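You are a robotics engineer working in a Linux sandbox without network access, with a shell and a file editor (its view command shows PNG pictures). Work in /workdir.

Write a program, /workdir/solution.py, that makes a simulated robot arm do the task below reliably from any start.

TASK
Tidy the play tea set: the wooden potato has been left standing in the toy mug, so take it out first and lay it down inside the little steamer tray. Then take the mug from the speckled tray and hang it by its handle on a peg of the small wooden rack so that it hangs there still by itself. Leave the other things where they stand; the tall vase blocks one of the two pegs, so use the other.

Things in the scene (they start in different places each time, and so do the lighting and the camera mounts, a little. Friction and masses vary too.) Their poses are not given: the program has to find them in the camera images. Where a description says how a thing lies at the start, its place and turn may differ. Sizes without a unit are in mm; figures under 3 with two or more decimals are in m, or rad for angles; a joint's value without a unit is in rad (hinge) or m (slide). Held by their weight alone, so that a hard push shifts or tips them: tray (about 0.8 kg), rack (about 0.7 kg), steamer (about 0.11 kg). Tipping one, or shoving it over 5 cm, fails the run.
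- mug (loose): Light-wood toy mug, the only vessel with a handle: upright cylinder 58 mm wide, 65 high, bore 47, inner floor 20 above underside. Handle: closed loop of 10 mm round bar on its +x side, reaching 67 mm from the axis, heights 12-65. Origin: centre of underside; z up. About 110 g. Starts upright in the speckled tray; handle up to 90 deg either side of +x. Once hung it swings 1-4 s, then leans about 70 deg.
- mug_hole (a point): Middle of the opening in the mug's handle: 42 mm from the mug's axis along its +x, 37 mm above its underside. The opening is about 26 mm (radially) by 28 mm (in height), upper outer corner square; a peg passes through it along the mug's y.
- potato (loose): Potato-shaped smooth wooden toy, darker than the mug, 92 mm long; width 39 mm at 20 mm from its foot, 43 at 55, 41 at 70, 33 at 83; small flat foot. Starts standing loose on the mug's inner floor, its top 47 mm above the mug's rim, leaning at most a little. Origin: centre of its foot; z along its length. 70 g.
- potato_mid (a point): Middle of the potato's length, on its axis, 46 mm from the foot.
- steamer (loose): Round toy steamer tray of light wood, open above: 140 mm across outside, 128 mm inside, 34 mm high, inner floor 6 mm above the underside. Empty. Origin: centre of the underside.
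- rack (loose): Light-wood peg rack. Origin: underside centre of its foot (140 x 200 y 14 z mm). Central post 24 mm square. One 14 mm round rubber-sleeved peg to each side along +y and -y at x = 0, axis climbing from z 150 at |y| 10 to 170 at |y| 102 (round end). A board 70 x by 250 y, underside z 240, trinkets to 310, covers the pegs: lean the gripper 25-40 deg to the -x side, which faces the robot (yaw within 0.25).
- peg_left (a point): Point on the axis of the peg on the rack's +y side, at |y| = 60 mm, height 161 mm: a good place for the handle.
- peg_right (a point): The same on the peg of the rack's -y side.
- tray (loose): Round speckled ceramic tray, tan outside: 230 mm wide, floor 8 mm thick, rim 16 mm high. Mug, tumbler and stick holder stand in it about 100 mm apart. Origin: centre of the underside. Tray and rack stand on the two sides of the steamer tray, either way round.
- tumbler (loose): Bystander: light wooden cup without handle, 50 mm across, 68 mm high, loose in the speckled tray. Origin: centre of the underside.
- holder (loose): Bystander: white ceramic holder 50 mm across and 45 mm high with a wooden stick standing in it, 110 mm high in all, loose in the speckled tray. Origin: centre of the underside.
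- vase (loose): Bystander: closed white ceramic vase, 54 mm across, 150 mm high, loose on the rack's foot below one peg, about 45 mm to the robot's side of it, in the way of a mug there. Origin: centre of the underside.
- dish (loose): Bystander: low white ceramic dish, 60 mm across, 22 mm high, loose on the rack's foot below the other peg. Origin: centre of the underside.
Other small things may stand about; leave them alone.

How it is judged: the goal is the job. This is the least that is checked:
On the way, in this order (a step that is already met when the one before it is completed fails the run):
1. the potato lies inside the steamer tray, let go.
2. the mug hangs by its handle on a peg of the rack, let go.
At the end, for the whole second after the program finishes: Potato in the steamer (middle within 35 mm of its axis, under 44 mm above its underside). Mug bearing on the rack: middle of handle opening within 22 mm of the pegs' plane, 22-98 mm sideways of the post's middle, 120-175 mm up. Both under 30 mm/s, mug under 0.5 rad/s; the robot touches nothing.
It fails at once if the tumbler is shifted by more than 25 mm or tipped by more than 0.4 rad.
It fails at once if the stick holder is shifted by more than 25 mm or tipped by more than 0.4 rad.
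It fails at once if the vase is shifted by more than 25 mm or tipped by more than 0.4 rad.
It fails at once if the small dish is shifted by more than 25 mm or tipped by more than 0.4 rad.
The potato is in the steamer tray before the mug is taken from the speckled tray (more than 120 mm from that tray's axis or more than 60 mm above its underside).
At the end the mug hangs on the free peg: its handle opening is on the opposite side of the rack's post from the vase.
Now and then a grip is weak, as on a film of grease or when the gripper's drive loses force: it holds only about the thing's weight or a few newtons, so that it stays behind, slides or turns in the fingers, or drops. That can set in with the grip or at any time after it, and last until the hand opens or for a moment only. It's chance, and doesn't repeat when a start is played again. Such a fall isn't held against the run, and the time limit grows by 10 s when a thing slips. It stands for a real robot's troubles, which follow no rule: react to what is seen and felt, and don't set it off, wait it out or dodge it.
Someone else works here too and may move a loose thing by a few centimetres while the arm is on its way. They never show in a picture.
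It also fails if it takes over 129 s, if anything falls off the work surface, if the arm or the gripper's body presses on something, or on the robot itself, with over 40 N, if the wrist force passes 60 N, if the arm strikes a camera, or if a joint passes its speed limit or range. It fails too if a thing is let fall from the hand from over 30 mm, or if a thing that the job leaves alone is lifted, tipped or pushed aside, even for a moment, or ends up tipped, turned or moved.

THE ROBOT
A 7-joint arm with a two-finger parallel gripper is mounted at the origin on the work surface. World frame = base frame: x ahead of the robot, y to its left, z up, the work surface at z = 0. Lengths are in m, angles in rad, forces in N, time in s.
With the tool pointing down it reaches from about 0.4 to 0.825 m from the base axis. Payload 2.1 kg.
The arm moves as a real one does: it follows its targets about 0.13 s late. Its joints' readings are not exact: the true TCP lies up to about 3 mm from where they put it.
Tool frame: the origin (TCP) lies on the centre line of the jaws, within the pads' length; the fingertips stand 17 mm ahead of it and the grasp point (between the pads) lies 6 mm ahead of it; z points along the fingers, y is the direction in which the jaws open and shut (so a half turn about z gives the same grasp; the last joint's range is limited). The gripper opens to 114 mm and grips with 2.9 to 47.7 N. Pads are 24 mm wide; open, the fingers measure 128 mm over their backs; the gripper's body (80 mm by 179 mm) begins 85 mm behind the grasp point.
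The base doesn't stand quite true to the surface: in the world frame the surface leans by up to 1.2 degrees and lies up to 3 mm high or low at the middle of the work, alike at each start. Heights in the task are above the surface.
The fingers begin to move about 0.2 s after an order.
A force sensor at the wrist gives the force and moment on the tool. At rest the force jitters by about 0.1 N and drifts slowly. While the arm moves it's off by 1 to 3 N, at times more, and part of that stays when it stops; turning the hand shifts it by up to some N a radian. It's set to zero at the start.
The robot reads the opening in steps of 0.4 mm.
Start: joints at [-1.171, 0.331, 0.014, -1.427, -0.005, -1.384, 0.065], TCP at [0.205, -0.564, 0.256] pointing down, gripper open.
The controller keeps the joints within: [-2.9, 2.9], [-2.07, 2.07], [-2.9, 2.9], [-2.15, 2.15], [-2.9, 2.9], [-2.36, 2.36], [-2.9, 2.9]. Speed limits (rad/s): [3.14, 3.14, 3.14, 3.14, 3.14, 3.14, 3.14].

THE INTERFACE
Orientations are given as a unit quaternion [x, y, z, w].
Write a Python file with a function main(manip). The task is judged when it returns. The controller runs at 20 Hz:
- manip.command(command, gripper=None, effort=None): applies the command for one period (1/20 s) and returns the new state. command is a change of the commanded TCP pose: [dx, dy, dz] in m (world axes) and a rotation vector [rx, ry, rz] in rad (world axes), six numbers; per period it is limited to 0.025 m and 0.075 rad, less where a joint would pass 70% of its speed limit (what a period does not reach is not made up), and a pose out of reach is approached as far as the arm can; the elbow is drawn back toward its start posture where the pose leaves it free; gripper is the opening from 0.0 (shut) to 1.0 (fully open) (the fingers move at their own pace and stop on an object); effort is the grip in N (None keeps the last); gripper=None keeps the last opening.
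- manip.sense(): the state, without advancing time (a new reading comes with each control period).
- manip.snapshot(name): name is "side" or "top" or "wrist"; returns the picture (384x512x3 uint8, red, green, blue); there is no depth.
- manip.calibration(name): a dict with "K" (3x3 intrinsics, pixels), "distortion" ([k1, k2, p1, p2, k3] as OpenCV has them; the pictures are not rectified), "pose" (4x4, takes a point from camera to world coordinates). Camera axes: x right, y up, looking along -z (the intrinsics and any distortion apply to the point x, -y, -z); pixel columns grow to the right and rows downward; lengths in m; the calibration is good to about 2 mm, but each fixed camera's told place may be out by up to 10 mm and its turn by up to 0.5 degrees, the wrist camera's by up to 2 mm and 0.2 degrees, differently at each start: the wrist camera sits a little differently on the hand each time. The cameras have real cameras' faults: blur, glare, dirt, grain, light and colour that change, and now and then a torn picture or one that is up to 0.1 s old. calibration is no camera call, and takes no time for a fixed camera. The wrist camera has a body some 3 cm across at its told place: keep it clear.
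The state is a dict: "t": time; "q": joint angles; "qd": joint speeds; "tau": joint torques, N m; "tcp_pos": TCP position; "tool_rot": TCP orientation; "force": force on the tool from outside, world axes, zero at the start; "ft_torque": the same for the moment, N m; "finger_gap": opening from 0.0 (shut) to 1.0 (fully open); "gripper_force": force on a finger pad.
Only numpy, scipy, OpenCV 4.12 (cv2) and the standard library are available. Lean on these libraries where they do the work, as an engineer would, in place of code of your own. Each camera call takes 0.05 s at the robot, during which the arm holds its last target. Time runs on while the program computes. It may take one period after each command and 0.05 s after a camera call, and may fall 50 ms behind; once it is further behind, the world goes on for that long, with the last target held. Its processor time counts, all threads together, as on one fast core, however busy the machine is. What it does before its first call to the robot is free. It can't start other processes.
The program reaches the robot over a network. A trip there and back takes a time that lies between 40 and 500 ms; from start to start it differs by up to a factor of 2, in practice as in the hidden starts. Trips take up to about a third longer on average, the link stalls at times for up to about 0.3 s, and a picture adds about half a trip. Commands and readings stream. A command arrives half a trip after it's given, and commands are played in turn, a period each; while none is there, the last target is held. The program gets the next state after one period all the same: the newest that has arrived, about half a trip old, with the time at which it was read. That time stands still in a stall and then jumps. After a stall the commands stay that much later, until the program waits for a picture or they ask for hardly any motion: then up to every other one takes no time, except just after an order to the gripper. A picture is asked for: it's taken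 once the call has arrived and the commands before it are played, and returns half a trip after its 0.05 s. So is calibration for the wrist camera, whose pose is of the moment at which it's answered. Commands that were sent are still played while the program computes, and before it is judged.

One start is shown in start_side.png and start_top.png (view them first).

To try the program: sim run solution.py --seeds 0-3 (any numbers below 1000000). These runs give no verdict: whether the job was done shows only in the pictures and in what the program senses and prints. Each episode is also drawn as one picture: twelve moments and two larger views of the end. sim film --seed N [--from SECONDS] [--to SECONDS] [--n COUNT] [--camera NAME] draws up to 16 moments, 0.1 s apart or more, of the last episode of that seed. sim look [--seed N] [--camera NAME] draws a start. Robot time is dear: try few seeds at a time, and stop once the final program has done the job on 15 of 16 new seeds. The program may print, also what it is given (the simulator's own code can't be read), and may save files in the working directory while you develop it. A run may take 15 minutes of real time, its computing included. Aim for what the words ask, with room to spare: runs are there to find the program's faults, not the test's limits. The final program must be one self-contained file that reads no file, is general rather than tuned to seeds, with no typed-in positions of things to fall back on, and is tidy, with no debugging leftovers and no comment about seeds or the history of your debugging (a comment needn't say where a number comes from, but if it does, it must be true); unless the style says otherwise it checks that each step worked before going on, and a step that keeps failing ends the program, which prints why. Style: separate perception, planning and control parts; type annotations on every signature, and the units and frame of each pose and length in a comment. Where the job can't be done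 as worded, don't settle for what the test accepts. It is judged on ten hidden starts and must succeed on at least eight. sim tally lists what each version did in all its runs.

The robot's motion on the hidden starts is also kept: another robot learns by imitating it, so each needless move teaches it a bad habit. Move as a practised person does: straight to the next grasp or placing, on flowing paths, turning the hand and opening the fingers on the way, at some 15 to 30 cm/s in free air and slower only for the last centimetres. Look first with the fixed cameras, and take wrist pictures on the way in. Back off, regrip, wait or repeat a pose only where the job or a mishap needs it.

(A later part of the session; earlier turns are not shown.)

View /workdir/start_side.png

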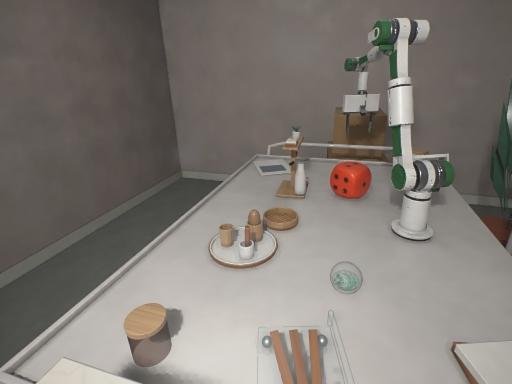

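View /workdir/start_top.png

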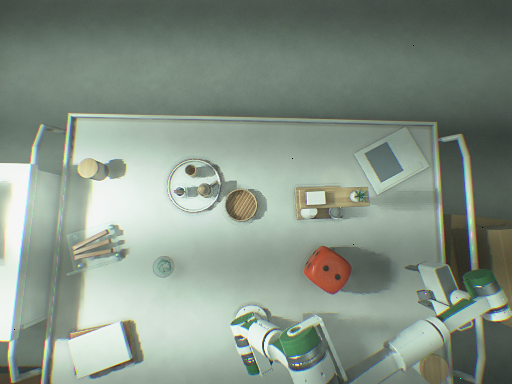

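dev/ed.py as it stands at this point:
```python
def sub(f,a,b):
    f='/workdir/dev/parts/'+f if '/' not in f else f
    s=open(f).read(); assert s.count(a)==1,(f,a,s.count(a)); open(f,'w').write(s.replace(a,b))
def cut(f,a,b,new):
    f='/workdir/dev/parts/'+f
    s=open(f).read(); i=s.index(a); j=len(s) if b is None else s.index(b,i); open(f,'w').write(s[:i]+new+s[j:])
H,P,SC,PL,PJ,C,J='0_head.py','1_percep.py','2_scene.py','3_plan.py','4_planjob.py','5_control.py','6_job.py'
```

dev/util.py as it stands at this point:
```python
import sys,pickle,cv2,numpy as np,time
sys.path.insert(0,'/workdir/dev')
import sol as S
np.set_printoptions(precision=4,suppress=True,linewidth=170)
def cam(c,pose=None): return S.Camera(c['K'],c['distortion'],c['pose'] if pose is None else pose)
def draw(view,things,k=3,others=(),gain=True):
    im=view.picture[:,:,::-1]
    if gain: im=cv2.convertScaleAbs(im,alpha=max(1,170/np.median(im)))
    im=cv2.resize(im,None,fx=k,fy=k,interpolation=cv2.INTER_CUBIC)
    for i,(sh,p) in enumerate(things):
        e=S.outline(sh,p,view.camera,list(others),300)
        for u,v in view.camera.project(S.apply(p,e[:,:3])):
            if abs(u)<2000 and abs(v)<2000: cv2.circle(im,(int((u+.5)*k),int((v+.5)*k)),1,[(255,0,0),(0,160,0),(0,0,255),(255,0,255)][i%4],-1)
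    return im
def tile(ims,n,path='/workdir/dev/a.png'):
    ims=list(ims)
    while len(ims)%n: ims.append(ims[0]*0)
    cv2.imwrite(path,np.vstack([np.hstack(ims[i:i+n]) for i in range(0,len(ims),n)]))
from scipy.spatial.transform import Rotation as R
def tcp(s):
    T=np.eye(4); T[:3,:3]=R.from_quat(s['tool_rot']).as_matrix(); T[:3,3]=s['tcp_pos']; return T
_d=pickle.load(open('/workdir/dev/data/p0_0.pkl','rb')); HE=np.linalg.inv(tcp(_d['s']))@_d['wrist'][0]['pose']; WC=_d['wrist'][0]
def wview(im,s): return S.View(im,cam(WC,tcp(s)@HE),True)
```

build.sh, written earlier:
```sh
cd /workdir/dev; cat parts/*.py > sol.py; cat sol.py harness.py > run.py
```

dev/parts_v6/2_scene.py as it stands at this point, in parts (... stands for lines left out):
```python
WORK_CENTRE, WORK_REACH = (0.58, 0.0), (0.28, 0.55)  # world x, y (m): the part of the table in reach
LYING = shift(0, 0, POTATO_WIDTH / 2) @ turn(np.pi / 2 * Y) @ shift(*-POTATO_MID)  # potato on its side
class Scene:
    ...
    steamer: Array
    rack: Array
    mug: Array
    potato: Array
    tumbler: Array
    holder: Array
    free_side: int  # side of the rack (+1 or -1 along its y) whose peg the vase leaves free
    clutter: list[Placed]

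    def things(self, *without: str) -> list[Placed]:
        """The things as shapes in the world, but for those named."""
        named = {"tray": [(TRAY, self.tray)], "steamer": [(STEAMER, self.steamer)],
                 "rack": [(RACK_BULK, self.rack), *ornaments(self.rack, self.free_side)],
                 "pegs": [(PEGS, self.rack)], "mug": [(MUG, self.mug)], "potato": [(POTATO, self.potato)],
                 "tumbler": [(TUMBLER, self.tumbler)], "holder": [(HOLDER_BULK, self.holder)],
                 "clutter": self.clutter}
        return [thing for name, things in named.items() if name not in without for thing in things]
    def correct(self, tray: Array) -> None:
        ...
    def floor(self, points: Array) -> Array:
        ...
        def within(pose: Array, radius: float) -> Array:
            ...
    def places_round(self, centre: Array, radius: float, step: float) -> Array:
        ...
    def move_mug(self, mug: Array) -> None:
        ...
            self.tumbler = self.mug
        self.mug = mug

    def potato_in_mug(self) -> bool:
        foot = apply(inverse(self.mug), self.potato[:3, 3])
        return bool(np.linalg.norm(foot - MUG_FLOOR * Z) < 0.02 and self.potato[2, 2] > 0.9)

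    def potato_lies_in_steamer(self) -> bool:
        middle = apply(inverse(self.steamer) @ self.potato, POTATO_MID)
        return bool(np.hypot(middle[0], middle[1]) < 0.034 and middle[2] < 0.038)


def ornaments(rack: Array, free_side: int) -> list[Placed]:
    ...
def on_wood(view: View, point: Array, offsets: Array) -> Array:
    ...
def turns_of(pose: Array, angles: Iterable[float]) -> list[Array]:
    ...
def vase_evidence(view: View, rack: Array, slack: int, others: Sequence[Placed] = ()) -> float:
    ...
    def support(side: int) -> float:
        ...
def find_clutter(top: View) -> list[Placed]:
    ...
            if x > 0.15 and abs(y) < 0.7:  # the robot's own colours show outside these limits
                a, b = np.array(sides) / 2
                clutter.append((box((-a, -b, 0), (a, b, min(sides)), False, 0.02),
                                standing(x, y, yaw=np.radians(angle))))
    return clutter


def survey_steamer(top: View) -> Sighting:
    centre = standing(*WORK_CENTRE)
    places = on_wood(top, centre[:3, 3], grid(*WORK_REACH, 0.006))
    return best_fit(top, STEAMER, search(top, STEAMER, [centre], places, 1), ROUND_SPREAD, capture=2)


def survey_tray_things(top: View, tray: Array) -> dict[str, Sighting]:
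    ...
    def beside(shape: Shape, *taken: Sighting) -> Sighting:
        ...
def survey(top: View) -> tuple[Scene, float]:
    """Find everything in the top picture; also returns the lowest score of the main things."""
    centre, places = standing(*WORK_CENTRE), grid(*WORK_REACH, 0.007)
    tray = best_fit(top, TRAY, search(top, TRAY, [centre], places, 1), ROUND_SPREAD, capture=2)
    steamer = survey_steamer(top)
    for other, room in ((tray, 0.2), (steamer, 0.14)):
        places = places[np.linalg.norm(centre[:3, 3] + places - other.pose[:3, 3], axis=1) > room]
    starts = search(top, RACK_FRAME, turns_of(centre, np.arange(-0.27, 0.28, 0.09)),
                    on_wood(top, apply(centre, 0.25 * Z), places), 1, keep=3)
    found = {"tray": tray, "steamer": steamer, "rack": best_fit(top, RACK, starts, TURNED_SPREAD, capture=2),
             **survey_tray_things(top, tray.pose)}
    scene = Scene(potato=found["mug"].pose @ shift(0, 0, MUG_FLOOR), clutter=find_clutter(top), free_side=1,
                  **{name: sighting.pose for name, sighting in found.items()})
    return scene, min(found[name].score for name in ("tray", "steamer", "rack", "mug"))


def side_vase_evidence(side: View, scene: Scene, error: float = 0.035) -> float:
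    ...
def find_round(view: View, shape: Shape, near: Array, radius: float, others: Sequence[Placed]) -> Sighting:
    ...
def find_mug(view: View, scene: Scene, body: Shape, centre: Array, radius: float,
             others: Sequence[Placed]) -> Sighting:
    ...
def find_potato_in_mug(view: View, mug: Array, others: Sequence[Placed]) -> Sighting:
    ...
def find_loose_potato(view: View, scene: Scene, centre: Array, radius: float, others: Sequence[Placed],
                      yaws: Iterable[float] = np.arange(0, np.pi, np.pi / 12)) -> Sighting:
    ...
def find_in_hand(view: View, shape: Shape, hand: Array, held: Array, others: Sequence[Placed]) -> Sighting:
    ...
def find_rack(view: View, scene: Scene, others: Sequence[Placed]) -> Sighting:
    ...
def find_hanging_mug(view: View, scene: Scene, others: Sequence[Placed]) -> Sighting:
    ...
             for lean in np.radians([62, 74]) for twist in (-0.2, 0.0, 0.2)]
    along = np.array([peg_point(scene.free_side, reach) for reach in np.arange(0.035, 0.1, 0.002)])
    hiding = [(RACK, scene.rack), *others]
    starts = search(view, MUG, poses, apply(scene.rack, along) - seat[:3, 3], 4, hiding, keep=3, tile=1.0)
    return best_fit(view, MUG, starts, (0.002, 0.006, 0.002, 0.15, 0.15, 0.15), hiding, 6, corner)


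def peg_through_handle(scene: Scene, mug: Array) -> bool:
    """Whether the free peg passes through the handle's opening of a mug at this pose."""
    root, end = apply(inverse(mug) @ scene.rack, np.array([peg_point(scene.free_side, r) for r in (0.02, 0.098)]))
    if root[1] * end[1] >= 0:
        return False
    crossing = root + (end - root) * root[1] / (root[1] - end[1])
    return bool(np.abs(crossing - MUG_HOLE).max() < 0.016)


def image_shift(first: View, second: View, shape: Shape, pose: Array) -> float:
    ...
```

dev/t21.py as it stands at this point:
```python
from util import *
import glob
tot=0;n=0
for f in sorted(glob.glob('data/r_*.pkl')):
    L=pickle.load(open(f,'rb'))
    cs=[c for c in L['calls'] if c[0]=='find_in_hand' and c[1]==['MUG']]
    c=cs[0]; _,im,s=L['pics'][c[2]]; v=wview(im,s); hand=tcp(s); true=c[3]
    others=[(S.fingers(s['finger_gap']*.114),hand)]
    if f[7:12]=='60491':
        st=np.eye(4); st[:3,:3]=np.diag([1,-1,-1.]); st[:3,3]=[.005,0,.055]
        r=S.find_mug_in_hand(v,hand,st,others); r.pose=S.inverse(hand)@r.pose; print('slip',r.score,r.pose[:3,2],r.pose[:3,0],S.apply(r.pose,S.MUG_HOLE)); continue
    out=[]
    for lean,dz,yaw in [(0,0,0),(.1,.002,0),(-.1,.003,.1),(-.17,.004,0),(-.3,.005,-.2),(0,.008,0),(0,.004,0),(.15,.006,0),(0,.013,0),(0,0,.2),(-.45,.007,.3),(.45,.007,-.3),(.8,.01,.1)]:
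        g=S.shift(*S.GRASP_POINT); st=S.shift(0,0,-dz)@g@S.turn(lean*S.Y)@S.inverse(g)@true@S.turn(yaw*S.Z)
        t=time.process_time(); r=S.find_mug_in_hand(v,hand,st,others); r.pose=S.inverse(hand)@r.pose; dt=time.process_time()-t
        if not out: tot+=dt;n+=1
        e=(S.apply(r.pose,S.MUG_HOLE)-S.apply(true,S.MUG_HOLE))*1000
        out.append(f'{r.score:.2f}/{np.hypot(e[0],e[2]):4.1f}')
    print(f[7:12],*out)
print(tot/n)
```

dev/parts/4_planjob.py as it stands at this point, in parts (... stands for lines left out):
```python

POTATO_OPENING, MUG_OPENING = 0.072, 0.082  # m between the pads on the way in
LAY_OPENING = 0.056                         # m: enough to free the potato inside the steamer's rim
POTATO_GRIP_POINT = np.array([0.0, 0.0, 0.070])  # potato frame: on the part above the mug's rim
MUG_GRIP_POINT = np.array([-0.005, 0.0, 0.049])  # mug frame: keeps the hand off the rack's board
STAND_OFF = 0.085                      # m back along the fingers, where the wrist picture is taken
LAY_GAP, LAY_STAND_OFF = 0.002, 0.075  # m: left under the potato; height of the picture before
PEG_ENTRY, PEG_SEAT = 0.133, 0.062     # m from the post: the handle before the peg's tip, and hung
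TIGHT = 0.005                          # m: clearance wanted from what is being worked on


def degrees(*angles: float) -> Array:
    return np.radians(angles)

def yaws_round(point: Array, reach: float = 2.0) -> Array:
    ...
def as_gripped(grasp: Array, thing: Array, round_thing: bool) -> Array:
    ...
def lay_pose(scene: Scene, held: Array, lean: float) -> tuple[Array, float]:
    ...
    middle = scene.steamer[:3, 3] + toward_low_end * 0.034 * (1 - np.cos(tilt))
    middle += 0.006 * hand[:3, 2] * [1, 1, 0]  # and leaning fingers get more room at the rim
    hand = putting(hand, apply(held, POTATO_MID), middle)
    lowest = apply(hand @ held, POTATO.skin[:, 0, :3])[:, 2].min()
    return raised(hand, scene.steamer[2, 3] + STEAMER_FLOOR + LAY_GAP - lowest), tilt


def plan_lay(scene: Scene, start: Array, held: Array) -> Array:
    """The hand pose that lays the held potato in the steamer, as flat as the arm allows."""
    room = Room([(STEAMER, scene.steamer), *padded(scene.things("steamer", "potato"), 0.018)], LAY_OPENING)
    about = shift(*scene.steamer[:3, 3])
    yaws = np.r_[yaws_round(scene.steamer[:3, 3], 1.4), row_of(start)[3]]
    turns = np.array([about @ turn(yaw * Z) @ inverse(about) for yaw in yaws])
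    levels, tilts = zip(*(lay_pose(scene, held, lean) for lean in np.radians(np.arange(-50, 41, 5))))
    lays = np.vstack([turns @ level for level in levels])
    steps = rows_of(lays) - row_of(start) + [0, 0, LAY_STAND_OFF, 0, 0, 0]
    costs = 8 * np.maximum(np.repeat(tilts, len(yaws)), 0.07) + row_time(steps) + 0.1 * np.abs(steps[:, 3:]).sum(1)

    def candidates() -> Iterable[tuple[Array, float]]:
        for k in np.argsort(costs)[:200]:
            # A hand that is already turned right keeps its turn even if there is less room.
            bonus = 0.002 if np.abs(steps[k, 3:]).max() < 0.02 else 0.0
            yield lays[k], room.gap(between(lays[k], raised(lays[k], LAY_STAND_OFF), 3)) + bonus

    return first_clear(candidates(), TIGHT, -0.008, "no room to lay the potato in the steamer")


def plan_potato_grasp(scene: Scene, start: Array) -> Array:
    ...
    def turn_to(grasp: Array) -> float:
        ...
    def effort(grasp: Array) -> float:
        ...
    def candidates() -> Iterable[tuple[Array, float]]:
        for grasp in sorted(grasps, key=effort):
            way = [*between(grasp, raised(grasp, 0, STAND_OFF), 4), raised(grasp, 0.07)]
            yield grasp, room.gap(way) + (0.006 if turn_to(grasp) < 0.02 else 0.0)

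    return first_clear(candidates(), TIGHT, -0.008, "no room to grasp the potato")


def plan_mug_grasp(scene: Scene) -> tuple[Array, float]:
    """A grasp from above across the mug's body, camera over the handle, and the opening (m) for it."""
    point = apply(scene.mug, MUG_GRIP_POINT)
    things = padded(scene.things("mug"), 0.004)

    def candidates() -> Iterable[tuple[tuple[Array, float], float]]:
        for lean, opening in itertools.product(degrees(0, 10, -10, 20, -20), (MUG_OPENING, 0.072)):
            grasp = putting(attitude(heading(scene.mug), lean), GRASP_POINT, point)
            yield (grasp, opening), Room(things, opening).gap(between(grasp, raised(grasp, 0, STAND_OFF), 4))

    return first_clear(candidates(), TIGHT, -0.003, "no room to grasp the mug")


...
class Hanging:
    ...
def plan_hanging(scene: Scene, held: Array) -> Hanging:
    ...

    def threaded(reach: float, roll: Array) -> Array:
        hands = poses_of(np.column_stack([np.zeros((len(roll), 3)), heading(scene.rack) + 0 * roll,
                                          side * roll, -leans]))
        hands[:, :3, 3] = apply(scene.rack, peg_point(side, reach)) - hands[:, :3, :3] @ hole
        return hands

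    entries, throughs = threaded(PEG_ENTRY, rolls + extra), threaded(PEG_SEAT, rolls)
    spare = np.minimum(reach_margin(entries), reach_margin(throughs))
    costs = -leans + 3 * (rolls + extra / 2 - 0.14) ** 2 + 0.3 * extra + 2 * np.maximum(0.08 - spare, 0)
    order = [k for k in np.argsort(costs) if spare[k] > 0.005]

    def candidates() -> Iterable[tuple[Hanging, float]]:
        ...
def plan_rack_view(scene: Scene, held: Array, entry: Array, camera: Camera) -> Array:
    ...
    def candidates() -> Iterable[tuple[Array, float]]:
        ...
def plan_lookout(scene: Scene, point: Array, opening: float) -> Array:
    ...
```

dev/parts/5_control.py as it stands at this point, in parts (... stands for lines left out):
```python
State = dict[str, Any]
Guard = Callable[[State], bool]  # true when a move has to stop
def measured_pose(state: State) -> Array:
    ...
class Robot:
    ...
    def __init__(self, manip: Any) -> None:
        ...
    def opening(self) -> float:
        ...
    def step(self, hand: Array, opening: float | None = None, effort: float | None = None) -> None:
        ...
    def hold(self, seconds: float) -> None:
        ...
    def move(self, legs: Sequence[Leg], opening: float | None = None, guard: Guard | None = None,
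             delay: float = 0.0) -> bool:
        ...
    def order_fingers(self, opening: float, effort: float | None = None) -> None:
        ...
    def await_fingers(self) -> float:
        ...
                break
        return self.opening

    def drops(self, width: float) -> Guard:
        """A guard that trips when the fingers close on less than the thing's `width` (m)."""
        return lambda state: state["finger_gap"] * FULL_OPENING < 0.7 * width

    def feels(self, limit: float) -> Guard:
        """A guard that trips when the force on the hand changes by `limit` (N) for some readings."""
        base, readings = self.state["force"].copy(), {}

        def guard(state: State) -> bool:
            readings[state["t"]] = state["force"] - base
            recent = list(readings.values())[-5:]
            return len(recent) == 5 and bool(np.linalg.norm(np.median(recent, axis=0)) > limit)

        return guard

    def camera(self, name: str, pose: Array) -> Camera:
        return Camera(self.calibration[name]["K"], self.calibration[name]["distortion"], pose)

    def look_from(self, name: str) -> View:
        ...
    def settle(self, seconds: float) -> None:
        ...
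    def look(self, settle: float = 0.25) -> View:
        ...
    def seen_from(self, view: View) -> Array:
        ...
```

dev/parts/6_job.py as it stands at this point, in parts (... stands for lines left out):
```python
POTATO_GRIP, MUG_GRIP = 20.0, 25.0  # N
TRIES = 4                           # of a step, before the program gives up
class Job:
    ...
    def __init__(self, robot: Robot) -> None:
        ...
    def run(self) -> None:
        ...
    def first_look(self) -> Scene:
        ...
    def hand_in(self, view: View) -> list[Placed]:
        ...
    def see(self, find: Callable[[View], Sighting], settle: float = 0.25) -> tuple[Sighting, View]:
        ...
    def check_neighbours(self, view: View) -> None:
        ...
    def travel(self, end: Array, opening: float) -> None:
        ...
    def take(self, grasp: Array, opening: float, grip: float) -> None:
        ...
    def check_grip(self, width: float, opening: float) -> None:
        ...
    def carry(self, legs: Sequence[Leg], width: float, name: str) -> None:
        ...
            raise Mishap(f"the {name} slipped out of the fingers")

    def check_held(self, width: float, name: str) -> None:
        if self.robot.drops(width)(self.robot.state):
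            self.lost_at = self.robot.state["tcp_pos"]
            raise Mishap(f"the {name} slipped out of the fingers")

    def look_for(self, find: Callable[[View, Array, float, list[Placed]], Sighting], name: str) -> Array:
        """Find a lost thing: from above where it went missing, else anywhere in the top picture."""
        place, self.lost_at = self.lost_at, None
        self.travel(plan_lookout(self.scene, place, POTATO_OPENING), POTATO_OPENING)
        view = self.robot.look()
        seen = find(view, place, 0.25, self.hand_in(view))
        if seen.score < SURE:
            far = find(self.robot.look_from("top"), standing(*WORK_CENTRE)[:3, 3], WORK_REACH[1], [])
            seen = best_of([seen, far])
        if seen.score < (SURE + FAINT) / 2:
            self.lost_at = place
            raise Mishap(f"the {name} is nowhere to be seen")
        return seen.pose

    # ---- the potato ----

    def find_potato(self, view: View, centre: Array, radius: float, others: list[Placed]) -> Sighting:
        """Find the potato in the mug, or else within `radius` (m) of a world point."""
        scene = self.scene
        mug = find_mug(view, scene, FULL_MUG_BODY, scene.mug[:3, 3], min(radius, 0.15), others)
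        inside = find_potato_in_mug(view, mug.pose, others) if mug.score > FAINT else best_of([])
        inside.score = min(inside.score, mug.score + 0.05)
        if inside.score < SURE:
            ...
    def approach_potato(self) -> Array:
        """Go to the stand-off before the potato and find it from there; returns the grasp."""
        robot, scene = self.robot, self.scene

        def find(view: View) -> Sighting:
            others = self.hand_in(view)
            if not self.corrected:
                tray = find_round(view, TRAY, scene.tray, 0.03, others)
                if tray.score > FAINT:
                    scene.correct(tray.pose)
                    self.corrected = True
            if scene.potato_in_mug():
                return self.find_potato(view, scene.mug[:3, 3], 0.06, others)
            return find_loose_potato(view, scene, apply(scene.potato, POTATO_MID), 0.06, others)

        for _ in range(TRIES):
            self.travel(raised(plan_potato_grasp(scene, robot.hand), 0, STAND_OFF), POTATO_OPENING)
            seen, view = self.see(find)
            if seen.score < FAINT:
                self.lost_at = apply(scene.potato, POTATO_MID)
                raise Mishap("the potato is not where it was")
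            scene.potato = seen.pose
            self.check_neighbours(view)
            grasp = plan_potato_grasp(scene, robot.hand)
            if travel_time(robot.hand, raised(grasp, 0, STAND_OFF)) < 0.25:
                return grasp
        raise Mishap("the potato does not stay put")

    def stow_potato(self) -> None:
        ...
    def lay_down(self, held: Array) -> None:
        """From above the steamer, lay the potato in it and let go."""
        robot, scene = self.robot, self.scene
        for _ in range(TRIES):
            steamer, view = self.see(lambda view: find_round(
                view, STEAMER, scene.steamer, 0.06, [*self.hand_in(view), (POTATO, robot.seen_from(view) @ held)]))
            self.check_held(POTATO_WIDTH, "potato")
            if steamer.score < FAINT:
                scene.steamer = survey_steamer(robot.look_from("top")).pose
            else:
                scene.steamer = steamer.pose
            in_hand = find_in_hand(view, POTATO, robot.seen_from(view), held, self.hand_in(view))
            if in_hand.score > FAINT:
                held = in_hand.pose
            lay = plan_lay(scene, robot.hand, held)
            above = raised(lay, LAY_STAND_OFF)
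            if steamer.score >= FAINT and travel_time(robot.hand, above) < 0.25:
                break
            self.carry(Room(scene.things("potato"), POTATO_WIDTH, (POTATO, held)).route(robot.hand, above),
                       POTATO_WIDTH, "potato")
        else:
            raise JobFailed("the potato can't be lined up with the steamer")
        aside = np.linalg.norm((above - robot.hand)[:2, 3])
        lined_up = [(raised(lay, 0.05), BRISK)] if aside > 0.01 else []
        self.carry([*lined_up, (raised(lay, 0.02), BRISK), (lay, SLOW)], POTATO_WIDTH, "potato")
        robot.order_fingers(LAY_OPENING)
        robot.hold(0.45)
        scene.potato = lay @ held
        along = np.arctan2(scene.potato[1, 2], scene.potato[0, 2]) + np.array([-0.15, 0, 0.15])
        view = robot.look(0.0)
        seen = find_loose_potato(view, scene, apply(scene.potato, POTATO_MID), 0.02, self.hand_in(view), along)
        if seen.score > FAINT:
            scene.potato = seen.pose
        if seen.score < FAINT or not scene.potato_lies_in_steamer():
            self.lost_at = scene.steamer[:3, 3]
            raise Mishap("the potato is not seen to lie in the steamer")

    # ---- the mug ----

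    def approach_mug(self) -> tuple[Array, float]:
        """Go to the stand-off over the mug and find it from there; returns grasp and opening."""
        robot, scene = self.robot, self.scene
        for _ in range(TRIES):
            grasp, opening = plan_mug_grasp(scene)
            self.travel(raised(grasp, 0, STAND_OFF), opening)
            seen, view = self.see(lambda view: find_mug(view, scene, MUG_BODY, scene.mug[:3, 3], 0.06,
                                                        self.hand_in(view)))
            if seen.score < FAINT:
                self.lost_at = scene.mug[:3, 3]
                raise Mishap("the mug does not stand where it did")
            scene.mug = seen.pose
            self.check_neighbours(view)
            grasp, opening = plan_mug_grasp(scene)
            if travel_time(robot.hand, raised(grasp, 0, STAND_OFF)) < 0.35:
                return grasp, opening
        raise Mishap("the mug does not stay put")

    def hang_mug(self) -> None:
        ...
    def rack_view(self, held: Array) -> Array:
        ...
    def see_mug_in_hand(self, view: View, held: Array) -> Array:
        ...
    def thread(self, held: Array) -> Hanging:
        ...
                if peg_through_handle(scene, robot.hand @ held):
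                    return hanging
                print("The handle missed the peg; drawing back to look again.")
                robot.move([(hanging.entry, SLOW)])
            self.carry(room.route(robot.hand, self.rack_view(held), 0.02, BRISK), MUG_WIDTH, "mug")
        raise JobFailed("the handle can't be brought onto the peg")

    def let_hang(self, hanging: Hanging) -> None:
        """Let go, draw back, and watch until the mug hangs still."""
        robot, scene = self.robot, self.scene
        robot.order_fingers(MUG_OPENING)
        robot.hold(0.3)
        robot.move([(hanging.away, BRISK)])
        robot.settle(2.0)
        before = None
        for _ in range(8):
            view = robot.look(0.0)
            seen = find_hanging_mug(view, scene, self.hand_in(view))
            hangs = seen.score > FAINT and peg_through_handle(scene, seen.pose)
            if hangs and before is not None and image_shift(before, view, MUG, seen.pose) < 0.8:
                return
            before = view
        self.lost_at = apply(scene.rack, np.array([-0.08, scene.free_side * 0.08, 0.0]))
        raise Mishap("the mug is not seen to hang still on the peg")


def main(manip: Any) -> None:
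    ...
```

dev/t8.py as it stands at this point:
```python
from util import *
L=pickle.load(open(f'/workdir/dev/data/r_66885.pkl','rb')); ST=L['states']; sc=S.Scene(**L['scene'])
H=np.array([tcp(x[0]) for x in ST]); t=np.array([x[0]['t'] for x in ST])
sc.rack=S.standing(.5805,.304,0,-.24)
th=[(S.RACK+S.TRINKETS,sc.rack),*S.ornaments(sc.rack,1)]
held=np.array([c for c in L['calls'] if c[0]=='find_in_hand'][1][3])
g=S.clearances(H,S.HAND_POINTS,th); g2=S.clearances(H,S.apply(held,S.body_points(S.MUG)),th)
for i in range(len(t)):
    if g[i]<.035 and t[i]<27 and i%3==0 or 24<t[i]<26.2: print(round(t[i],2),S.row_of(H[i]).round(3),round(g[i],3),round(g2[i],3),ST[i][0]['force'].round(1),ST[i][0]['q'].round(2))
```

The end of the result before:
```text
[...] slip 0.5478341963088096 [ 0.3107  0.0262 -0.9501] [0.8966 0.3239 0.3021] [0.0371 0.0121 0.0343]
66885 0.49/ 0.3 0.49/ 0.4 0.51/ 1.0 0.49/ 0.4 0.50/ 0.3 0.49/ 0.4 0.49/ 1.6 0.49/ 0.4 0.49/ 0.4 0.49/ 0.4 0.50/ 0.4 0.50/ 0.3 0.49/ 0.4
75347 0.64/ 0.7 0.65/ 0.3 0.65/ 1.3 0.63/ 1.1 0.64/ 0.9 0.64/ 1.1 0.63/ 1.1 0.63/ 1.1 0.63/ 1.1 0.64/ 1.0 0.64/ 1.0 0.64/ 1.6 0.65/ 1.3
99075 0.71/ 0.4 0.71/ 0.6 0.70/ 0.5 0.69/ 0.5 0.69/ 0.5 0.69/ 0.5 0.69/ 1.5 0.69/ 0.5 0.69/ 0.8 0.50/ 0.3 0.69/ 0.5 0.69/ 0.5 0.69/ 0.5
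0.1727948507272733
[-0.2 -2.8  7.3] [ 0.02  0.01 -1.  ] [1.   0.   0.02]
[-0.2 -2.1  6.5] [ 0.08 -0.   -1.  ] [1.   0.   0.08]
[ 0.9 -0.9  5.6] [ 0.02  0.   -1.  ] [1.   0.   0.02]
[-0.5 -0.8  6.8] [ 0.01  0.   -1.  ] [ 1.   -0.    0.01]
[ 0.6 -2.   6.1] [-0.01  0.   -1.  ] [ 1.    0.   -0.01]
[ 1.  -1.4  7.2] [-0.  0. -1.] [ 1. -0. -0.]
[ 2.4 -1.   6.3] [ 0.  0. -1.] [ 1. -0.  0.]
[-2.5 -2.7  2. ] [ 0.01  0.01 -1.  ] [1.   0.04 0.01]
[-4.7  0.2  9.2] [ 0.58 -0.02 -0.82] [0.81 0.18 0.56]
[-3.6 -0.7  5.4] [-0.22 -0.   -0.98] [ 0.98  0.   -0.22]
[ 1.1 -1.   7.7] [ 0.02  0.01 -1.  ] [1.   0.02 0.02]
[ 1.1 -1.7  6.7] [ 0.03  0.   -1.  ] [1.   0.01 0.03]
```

```bash
cd /workdir/dev; python3 - <<'E'
from ed import *
sub(SC,'''def survey_steamer(''','''def find_bare_places(top: View) -> Array:
    """World points (n, 3; m) of the table round which the top picture shows nothing for a hand's breadth."""
    centre = standing(*WORK_CENTRE)
    places = centre[:3, 3] + grid(*WORK_REACH, 0.03)
    ring = np.vstack([grid(0.06, 0.06, 0.005) + height * Z for height in (0.0, 0.04)])
    pixels = top.camera.project(places[:, None] + ring)
    marked = np.maximum(top.edge_maps(0).max(axis=0), top.wood) > 0.3
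    return places[np.mean(marked[top.index(pixels)] | ~top.contains(pixels), axis=1) < 0.02]


def survey_steamer(''')
sub(SC,'''    clutter: list[Placed]

''','''    clutter: list[Placed]
    bare_places: Array  # world points (m) of the table where a thing can be put down

''')
sub(SC,'''    scene = Scene(potato=found["mug"].pose @ shift(0, 0, MUG_FLOOR), clutter=find_clutter(top), free_side=1,
''','''    scene = Scene(potato=found["mug"].pose @ shift(0, 0, MUG_FLOOR), clutter=find_clutter(top), free_side=1,
                  bare_places=find_bare_places(top),
''')
E
sh build.sh; sed -n 1,40p t_top2.py; cat t_plan.py; cat > t22.py <<'E'
from util import *
import glob
ims=[]
for f in sorted(glob.glob('data/r_*.pkl')):
    L=pickle.load(open(f,'rb')); v=S.View(L['pics'][0][1],cam(L['cal']['top']),False)
    t=time.process_time(); p=S.find_bare_places(v); print(len(p),round(time.process_time()-t,2))
    im=v.picture[:,:,::-1].copy()
    for u,w in v.camera.project(p): cv2.circle(im,(int(u),int(w)),2,(0,0,255),-1)
    ims.append(im)
tile(ims,4)
E
python3 t22.py
```

View /workdir/dev/a.png

```text
from util import *
D=pickle.load(open('dev/data/p0_1.pkl','rb')); c=D['top'][0]; ims=[]
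sides=dict(zip((3,4,9,10,13,14,20,22,25,37,39,58,65,73,76,79),[l.split()[1] for l in open('/tmp/side.txt')])); T=[]
for i,d,pose in pickle.load(open('dev/data/scenes2.pkl','rb')):
    t=time.process_time(); v=S.View(cv2.imread(f'pics/look_{i+3}.png')[:,:,::-1].copy(),cam(c,pose),False); sc,lo=S.survey(v); e=S.vase_evidence(v,sc.rack,0); T.append(time.process_time()-t)
    ch=max(np.abs(getattr(sc,n)-d[n])[:2,3].max() for n in('tray','steamer','mug','rack'))
    if ch>.005 or i in sides or np.sign(e)!=d['free_side']:
        se=S.side_vase_evidence(S.View(cv2.imread(sides[i])[:,:,::-1].copy(),cam(D['side'][0]),False),sc,.1) if i in sides else 0
        print(i,'score',round(lo,2),'top',round(e,2),'side',round(se,2),'change',round(ch,3))
print(np.mean(T))
from util import *
L=pickle.load(open('dev/data/scenes2.pkl','rb')); D=pickle.load(open('dev/data/p0_1.pkl','rb')); start=tcp(D['s'])
tv=S.View(D['top'][1],cam(D['top'][0]),False); clut=S.find_clutter(tv); print([(c[0].bounds,c[1][:3,3]) for c in clut])
def T(s,legs,room):
    tr=S.trajectory(s,legs); g=room.gaps(tr,room.points); return f'{len(legs)}/{len(tr)*.05:.1f}s/g{g.min()*1000:.0f}/z{tr[:,2,3].max()*100:.0f}/r{S.reach_margin(tr).min():.2f}'
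for i,d,_ in L[int(sys.argv[1])::int(sys.argv[2])]:
    d=dict(d); d['clutter']=clut; sc=S.Scene(**d); side=sc.free_side; o=[]; t=time.process_time()
    try:
        g=S.plan_potato_grasp(sc,start); so=S.raised(g,0,.085); rm=S.Room(S.padded(sc.things(),.01),.072); r=rm.route(start,so); o+=[f'gy{S.row_of(g)[3]:.1f} {T(start,r,rm)}']
        held=S.as_gripped(g,sc.potato,True); li=S.raised(g,.07); lay=S.plan_lay(sc,li,held); rm=S.Room(sc.things('potato'),.043,(S.POTATO,held)); r=rm.route(li,S.raised(lay,.075))
        o+=[f'ly{S.row_of(lay)[3]:.1f}/{np.degrees(S.row_of(lay)[5]):.0f} {T(li,r,rm)}']; sc.potato=lay@held
        g,op=S.plan_mug_grasp(sc); cl=S.raised(lay,.05); rm=S.Room(sc.things(),op); r=rm.route(cl,S.raised(g,0,.085)); o+=[f'mug{np.degrees(S.row_of(g)[5]):.0f},{op} {T(cl,r,rm)}']
        held=S.as_gripped(g,sc.mug,False); h=S.plan_hanging(sc,held); o+=[f'hang{np.degrees(S.row_of(h.entry)[4:]).round()}']
        v=S.plan_rack_view(sc,held,h.entry,cam(WC,HE)); o+=[f'view{(sc.rack[:3,:3].T@(v-h.entry)[:3,3]*100).round()}{np.degrees(S.row_of(v)-S.row_of(h.entry))[3:].round()}']
        li=S.raised(g,.05); rm=S.Room(sc.things('mug'),.058,(S.MUG,held)); r=rm.route(li,v); o+=[T(li,r,rm)]; r=rm.route(v,h.entry,.012,.14); o+=[T(v,r,rm)]
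    except S.JobFailed as e: o+=['FAIL '+str(e)]
    print(i,sc.rack[:2,3].round(2),side,*o,f'cpu{time.process_time()-t:.1f}')
186 0.15
159 0.11
236 0.1
164 0.09
162 0.09
167 0.1
202 0.11
139 0.12
224 0.12
167 0.12
190 0.12
191 0.09
```

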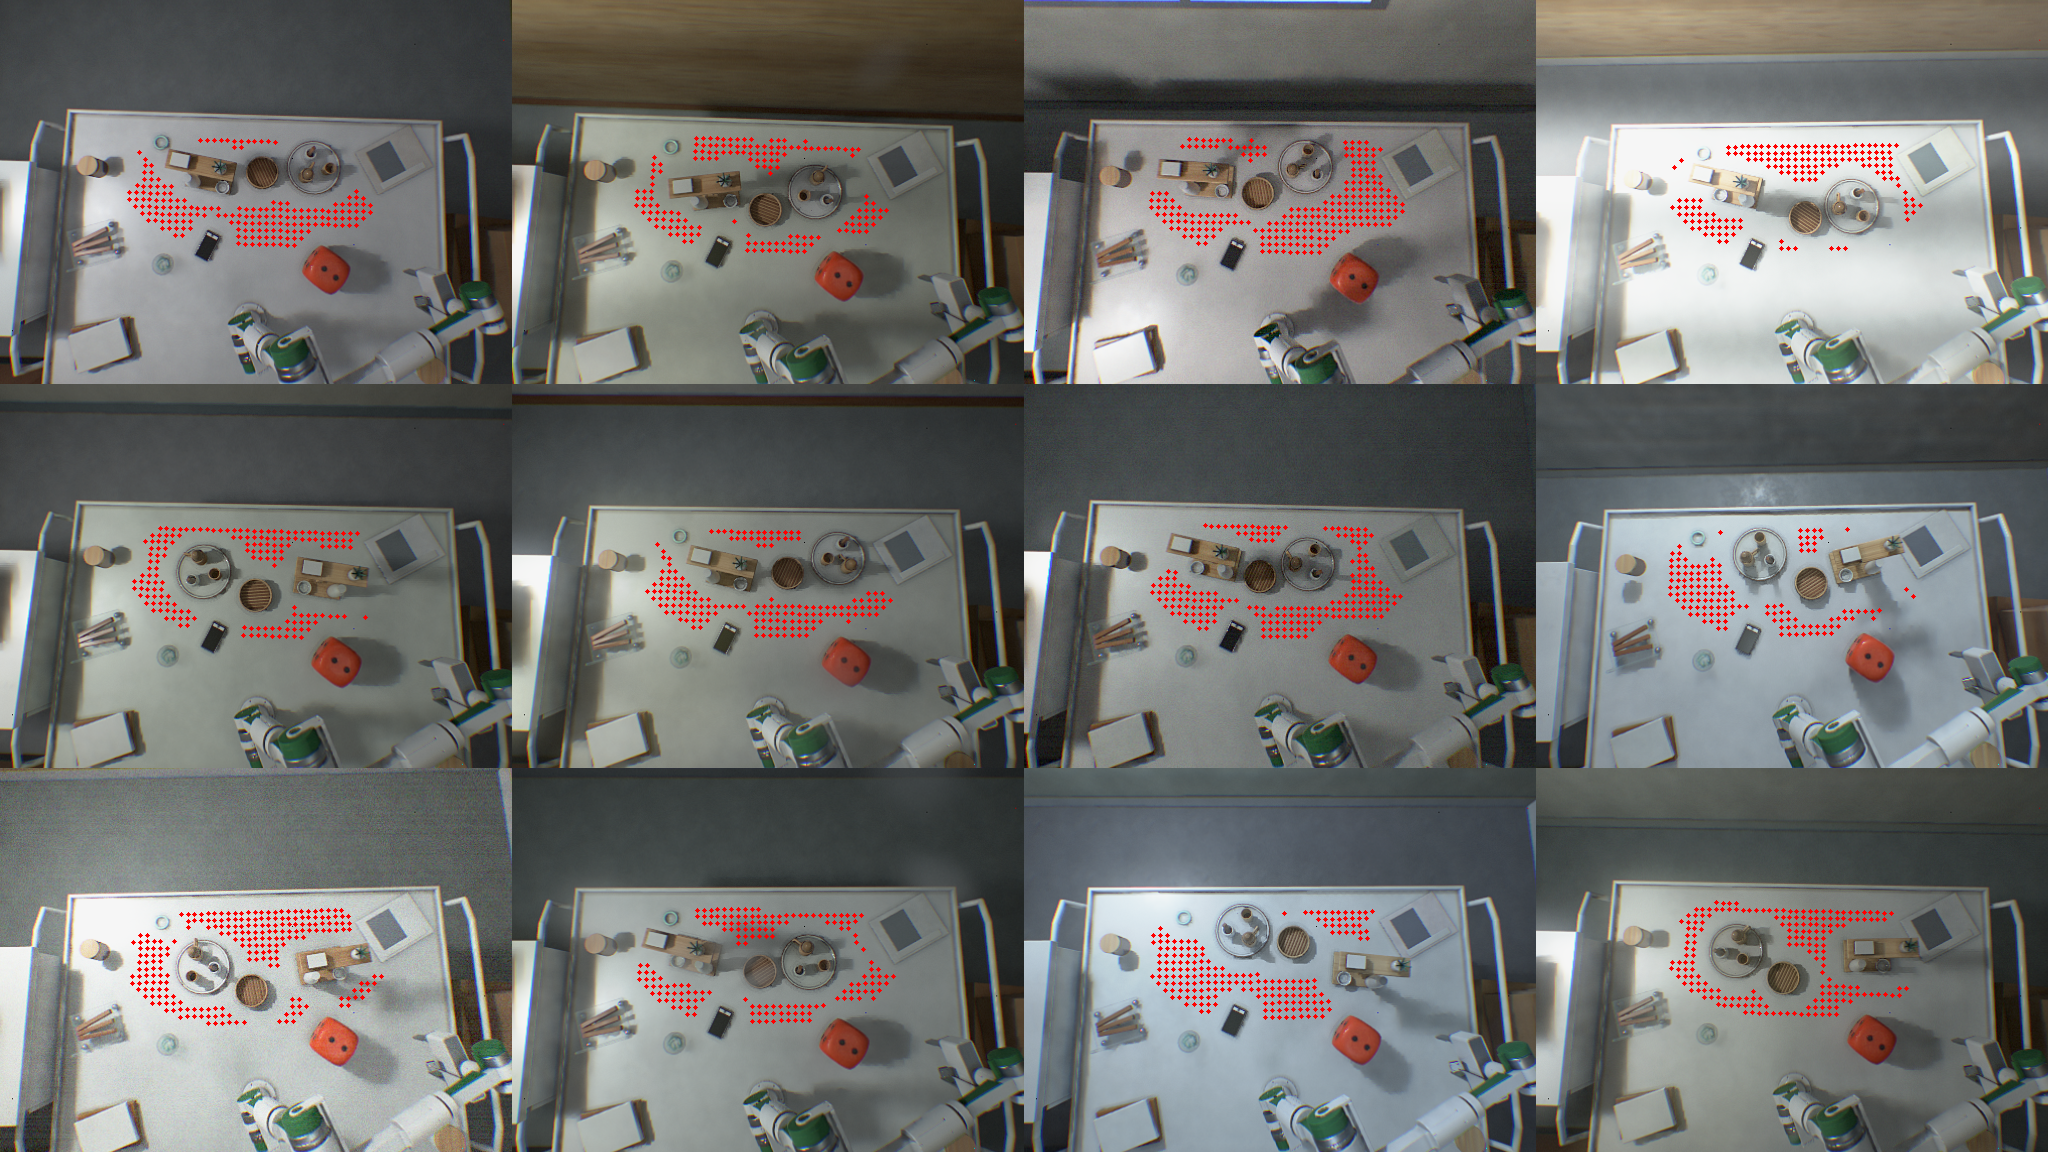

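```bash
cd /workdir/dev; python3 - <<'E'
from ed import *
sub(SC,'''    bare_places: Array  # world points (m) of the table where a thing can be put down
''','')
sub(SC,'''                  bare_places=find_bare_places(top),
''','')
sub(SC,'''    def potato_lies_in_steamer''','''    def mug_stands(self) -> bool:
        return bool(self.mug[2, 2] > 0.7)

    def potato_lies_in_steamer''')
sub(PJ,'''PEG_ENTRY,''','''SET_GAP = 0.007                        # m left under a mug that is put down after a slip
PEG_ENTRY,''')
sub(PJ,'''def plan_mug_grasp(scene: Scene) -> tuple[Array, float]:
    """A grasp from above across the mug's body, camera over the handle, and the opening (m) for it."""
''','''def plan_fallen_mug_grasp(scene: Scene, start: Array) -> tuple[Array, float]:
    """A grasp across a lying mug, slanting in from its rim's side so that it can be stood up, and
    the opening (m) for it. The jaws are rolled a little to keep one finger above the handle."""
    along = float(np.arctan2(-scene.mug[1, 2], -scene.mug[0, 2]))  # from rim to underside
    handle_side = np.sign(scene.mug[:3, 0] @ turn(along * Z)[:3, 1])
    point, opening = apply(scene.mug, 0.040 * Z) + 0.003 * Z, 0.074
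    room = Room([(MUG, scene.mug), *padded(scene.things("mug"), 0.004)], opening)
    grasps = [putting(attitude(wrap(along + (flip < 0) * np.pi), flip * lean, flip * handle_side * roll),
                      GRASP_POINT, point)
              for flip in (1, -1) for lean in degrees(45, 37, 30, 22, 53) for roll in degrees(10, 16, 4)]

    def effort(grasp: Array) -> float:
        return abs(abs(row_of(grasp)[5]) - np.pi / 4) + 0.2 * travel_time(start, raised(grasp, 0, STAND_OFF))

    return first_clear((((grasp, opening), room.gap(between(grasp, raised(grasp, 0, STAND_OFF), 4)))
                        for grasp in sorted(grasps, key=effort)), 0.004, -0.002, "no room to grasp the fallen mug")


def plan_set_down(scene: Scene, start: Array, held: Array, places: Array) -> Array:
    """The hand pose that stands the held mug on one of some world points, fit to be grasped anew."""
    radii = np.linalg.norm(places[:, :2], axis=1)
    mugs = np.array([standing(*place[:2], SET_GAP, yaw) for place in places[(radii > 0.44) & (radii < 0.76)]
                     for yaw in yaws_round(place, 1.6)]).reshape(-1, 4, 4)
    hands = mugs @ inverse(held)
    hands = hands[np.minimum(reach_margin(hands), reach_margin(shift(0, 0, STAND_OFF) @ hands)) > 0.05]
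    steps = rows_of(hands) - row_of(start)
    room = Room(padded(scene.things("mug"), 0.035), MUG_OPENING, (MUG, held))
    return first_clear(((hand, room.gap([hand, raised(hand, 0.06), raised(hand, 0, STAND_OFF)]))
                        for hand in hands[np.argsort(row_time(steps) + 0.2 * np.abs(steps[:, 3]))[:400]]),
                       TIGHT, -0.015, "no room to put the mug down")


def plan_mug_grasp(scene: Scene, start: Array) -> tuple[Array, float]:
    """A grasp from above across the mug's body, camera over the handle, and the opening (m) for it."""
    if not scene.mug_stands():
        return plan_fallen_mug_grasp(scene, start)
''')
sub(PJ,'''def plan_lay(scene: Scene, start: Array, held: Array) -> Array:
    """The hand pose that lays the held potato in the steamer, as flat as the arm allows."""''','''def plan_lay(scene: Scene, start: Array, held: Array, level: bool = True) -> Array:
    """The hand pose that puts the held potato in the steamer: as `level` as the arm allows,
    or else with the least turn of the hand."""''')
sub(PJ,'''    costs = 8 * np.maximum(np.repeat(tilts, len(yaws)), 0.07) + row_time(steps) + 0.1 * np.abs(steps[:, 3:]).sum(1)
''','''    costs = (8 * level * np.maximum(np.repeat(tilts, len(yaws)), 0.07)
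             + row_time(steps) + 0.1 * np.abs(steps[:, 3:]).sum(axis=1))
''')
sub(C,'''    def feels(self, limit: float) -> Guard:
        """A guard that trips when the force on the hand changes by `limit` (N) for some readings."""
        base, readings = self.state["force"].copy(), {}

        def guard(state: State) -> bool:
            readings[state["t"]] = state["force"] - base
            recent = list(readings.values())[-5:]
            return len(recent) == 5 and bool(np.linalg.norm(np.median(recent, axis=0)) > limit)
''','''    def feels(self, direction: Array) -> Guard:
        """A guard that trips on a touch: a steady push on the hand, soonest along a world `direction`,
        or a change in the fingers' opening."""
        base, opening, readings = self.state["force"].copy(), self.opening, {}

        def guard(state: State) -> bool:
            readings[state["t"]] = state["force"] - base
            push = np.median([np.zeros(3)] * max(5 - len(readings), 0) + list(readings.values())[-5:], axis=0)
            return bool(push @ direction > 2.0 or np.linalg.norm(push) > 3.5 or abs(self.opening - opening) > 0.001)
''')
cut(J,"    def look_for(","    # ---- the potato",'''    def look_for(self, find: Callable[[View, Array, float, list[Placed]], Sighting], name: str) -> Array:
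        """Find a lost thing: from above where it went missing, else anywhere in the top picture.
        The arm hides part of that picture, so it looks from one side and the other if need be."""
        place, self.lost_at = self.lost_at, None
        inward = -np.sign(place[1])
        for swing in (0.0, 0.45 * inward, -0.4 * inward):
            over = apply(turn(swing * Z), place)
            self.travel(plan_lookout(self.scene, over, POTATO_OPENING), POTATO_OPENING)
            view = self.robot.look()
            seen = find(view, over, 0.25, self.hand_in(view))
            if seen.score < SURE:
                far = find(self.robot.look_from("top"), standing(*WORK_CENTRE)[:3, 3], WORK_REACH[1], [])
                seen = best_of([seen, far])
            if seen.score > (SURE + FAINT) / 2:
                return seen.pose
        raise JobFailed(f"the {name} is nowhere to be seen")

''')
sub(J,'''        for _ in range(TRIES):
            steamer, view = self.see(''','''        turns = 0  # of the potato in the fingers; one that keeps turning is put in as it hangs
        for _ in range(TRIES):
            steamer, view = self.see(''')
sub(J,'''            in_hand = find_in_hand(view, POTATO, robot.seen_from(view), held, self.hand_in(view))
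            if in_hand.score > FAINT:
                held = in_hand.pose
            lay = plan_lay(scene, robot.hand, held)
''','''            in_hand = find_potato_in_hand(view, robot.seen_from(view), held, self.hand_in(view))
            if in_hand.score > FAINT:
                before, held = held, inverse(robot.seen_from(view)) @ in_hand.pose
                turns += before[:3, 2] @ held[:3, 2] < np.cos(0.25)
            lay = plan_lay(scene, robot.hand, held, turns < 2)
''')
cut(J,"    def approach_mug(","    def let_hang",'''    def grasp_mug(self) -> tuple[Array, float]:
        """Find the mug from the stand-off, and order the fingers shut on it.
        Returns its pose in the tool frame and the opening (m) with which it was taken."""
        robot, scene = self.robot, self.scene
        for _ in range(TRIES):
            grasp, opening = plan_mug_grasp(scene, robot.hand)
            self.travel(raised(grasp, 0, STAND_OFF), opening)
            seen, view = self.see(lambda view: find_loose_mug(view, scene, scene.mug[:3, 3], 0.06,
                                                              self.hand_in(view)))
            if seen.score < FAINT:
                self.lost_at = scene.mug[:3, 3]
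                raise Mishap("the mug is not where it was")
            scene.mug = seen.pose
            self.check_neighbours(view)
            grasp, opening = plan_mug_grasp(scene, robot.hand)
            if travel_time(robot.hand, raised(grasp, 0, STAND_OFF)) < 0.35:
                self.take(grasp, opening, MUG_GRIP)
                return as_gripped(grasp, scene.mug, False), opening
        raise Mishap("the mug does not stay put")

    def set_down(self, held: Array) -> None:
        """Stand the held mug on a bare part of the table, let go and draw back."""
        robot, scene = self.robot, self.scene
        place = plan_set_down(scene, robot.hand, held, find_bare_places(robot.first_picture))
        room, above = Room(scene.things("mug"), MUG_WIDTH, (MUG, held)), raised(place, 0.05)
        legs = room.lift_and_route(robot.hand, 0.04, above) if robot.hand[2, 3] < 0.08 else room.route(robot.hand, above)
        self.carry([*legs, (raised(place, 0.015), BRISK), (place, SLOW)], MUG_WIDTH, "mug")
        robot.order_fingers(MUG_OPENING)
        robot.hold(0.4)
        robot.move([(raised(place, 0, 0.06), BRISK)])
        scene.mug = raised(place @ held, -SET_GAP)

    def hang_mug(self) -> None:
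        robot, scene = self.robot, self.scene
        if self.lost_at is not None:
            scene.mug = self.look_for(lambda view, *where: find_loose_mug(view, scene, *where), "mug")
        held, opening = self.grasp_mug()
        if not scene.mug_stands():
            self.check_grip(MUG_WIDTH, opening)
            self.set_down(held)
            raise Mishap("the mug had fallen over and was stood up")
        room = Room(scene.things("mug"), MUG_WIDTH, (MUG, held))
        legs = room.lift_and_route(robot.hand, 0.035, self.rack_view(held))
        self.check_grip(MUG_WIDTH, opening)
        self.carry(legs, MUG_WIDTH, "mug")
        self.let_hang(self.thread(held))

    def rack_view(self, held: Array) -> Array:
        entry = plan_hanging(self.scene, held).entry
        return plan_rack_view(self.scene, held, entry, self.robot.camera("wrist", self.robot.mount))

    def find_held_mug(self, view: View, held: Array) -> Sighting:
        return find_mug_in_hand(view, self.robot.seen_from(view), held,
                                [*self.hand_in(view), (RACK, self.scene.rack)])

    def check_mug_sits(self, gripped: Array) -> tuple[Array, View]:
        """The mug's pose in the tool frame, from a new picture. If it has slipped from where it
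        was `gripped`, the grip is not to be trusted, so it is put down for a fresh one."""
        seen, view = self.see(lambda view: self.find_held_mug(view, gripped), 0.4)
        self.check_held(MUG_WIDTH, "mug")
        held = inverse(self.robot.seen_from(view)) @ seen.pose
        if mug_apart(gripped, held) > 0.009 or gripped[:3, 0] @ held[:3, 0] < np.cos(0.2):
            self.set_down(held)
            raise Mishap("the mug slipped in the fingers and was put down")
        return held, view

    def thread(self, gripped: Array) -> Hanging:
        """From the pose that shows the free peg, slide the handle onto it."""
        robot, scene = self.robot, self.scene
        for _ in range(TRIES):
            held, view = self.check_mug_sits(gripped)
            room = Room(scene.things("mug"), MUG_WIDTH, (MUG, held))
            if self.locate_peg(view, held):
                hanging = plan_hanging(scene, held)
                room = Room(scene.things("mug"), MUG_WIDTH, (MUG, held))
                legs = [*room.route(robot.hand, hanging.entry, 0.015, BRISK),
                        (hanging.through, SLOW), (hanging.seated, SLOW)]
                arrived = robot.move(legs, guard=robot.feels(scene.free_side * scene.rack[:3, 1]))
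                if self.handle_is_on(robot.look(0.0 if arrived else 0.25), held):
                    return hanging
                print("The handle is not on the peg; drawing back to look again.")
                if (inverse(hanging.entry) @ robot.hand)[1, 3] * scene.free_side > 0:
                    robot.move([(hanging.entry, SLOW)])
            self.carry(room.route(robot.hand, self.rack_view(held), 0.02, BRISK), MUG_WIDTH, "mug")
        raise JobFailed("the handle can't be brought onto the peg")

    def locate_peg(self, view: View, held: Array) -> bool:
        """Take the rack's pose from a wrist picture; False if another look is needed."""
        scene = self.scene
        others = [*self.hand_in(view), (MUG, self.robot.seen_from(view) @ held)]
        rack = find_rack(view, scene, others)
        if rack.score < FAINT:
            return False
        scene.rack = rack.pose
        if vase_evidence(view, scene.rack, 2, others) * scene.free_side < -0.1:
            print("The vase blocks this peg after all; going to the other.")
            scene.free_side = -scene.free_side
            return False
        return True

    def handle_is_on(self, view: View, held: Array) -> bool:
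        """Whether a picture shows the peg well through the handle, or the mug gone from the fingers."""
        robot, scene = self.robot, self.scene
        if robot.drops(MUG_WIDTH)(robot.state):
            return True  # the look at the hanging mug will tell where it went
        hand = robot.seen_from(view)
        seen = find_mug_in_hand(view, hand, held, [*self.hand_in(view), (RACK, scene.rack)])
        if seen.score > FAINT:
            held = inverse(hand) @ seen.pose
        rack = find_rack(view, scene, [*self.hand_in(view), (MUG, hand @ held)])
        if rack.score > FAINT:
            scene.rack = rack.pose
        return peg_through_handle(scene, robot.hand @ held, 0.085)

''')
sub(SC,'''def peg_through_handle(scene: Scene, mug: Array) -> bool:
    """Whether the free peg passes through the handle's opening of a mug at this pose."""
    root, end = apply(inverse(mug) @ scene.rack, np.array([peg_point(scene.free_side, r) for r in (0.02, 0.098)]))''','''def peg_through_handle(scene: Scene, mug: Array, reach: float = 0.098) -> bool:
    """Whether the free peg passes through the handle of a mug at this pose, within `reach` (m) of the post."""
    root, end = apply(inverse(mug) @ scene.rack, np.array([peg_point(scene.free_side, r) for r in (0.02, reach)]))''')
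E
sh build.sh; cat > t23.py <<'E'
from util import *
import glob
# rack and mug in the picture taken with the handle on the peg
for f in sorted(glob.glob('data/r_*.pkl')):
    L=pickle.load(open(f,'rb'))
    cs=[c for c in L['calls'] if c[0]=='find_in_hand' and c[1]==['MUG']]
    if len(cs)<2: continue
    rack=[c for c in L['calls'] if c[0]=='find_rack'][0][3]
    sc=S.Scene(**L['scene']); sc.rack=rack; sc.free_side=1 if S.apply(S.inverse(rack),L['pics'][cs[0][2]][2]['tcp_pos'])[1]>0 else -1
    _,im,s=L['pics'][cs[1][2]]; v=wview(im,s); hand=tcp(s); oth=[(S.fingers(.058),hand)]
    t=time.process_time(); m=S.find_mug_in_hand(v,hand,cs[0][3],oth+[(S.RACK,rack)]); t1=time.process_time()
    r=S.find_rack(v,sc,oth+[(S.MUG,m.pose)]); t2=time.process_time(); sc.rack=r.pose
    print(f[7:12],round(m.score,2),round(S.mug_apart(m.pose,hand@cs[0][3])*1000,1),round(r.score,2),((r.pose-rack)[:3,3]*1000).round(1),(S.apply(S.inverse(r.pose)@m.pose,S.MUG_HOLE)*1000).round(),S.peg_through_handle(sc,m.pose,.085),round(t1-t,2),round(t2-t1,2))
E
python3 t23.py
```

```text
Traceback (most recent call last):
  File "<stdin>", line 10, in <module>
  File "/workdir/dev/ed.py", line 3, in sub
    s=open(f).read(); assert s.count(a)==1,(f,a,s.count(a)); open(f,'w').write(s.replace(a,b))
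                             ^^^^^^^^^^^^^
AssertionError: ('/workdir/dev/parts/4_planjob.py', 'PEG_ENTRY,', 2)
Traceback (most recent call last):
  File "/workdir/dev/t23.py", line 13, in <module>
    print(f[7:12],round(m.score,2),round(S.mug_apart(m.pose,hand@cs[0][3])*1000,1),round(r.score,2),((r.pose-rack)[:3,3]*1000).round(1),(S.apply(S.inverse(r.pose)@m.pose,S.MUG_HOLE)*1000).round(),S.peg_through_handle(sc,m.pose,.085),round(t1-t,2),round(t2-t1,2))
                                                                                                                                                                                                    ~~~~~~~~~~~~~~~~~~~~^^^^^^^^^^^^^^^^
TypeError: peg_through_handle() takes 2 positional arguments but 3 were given
```

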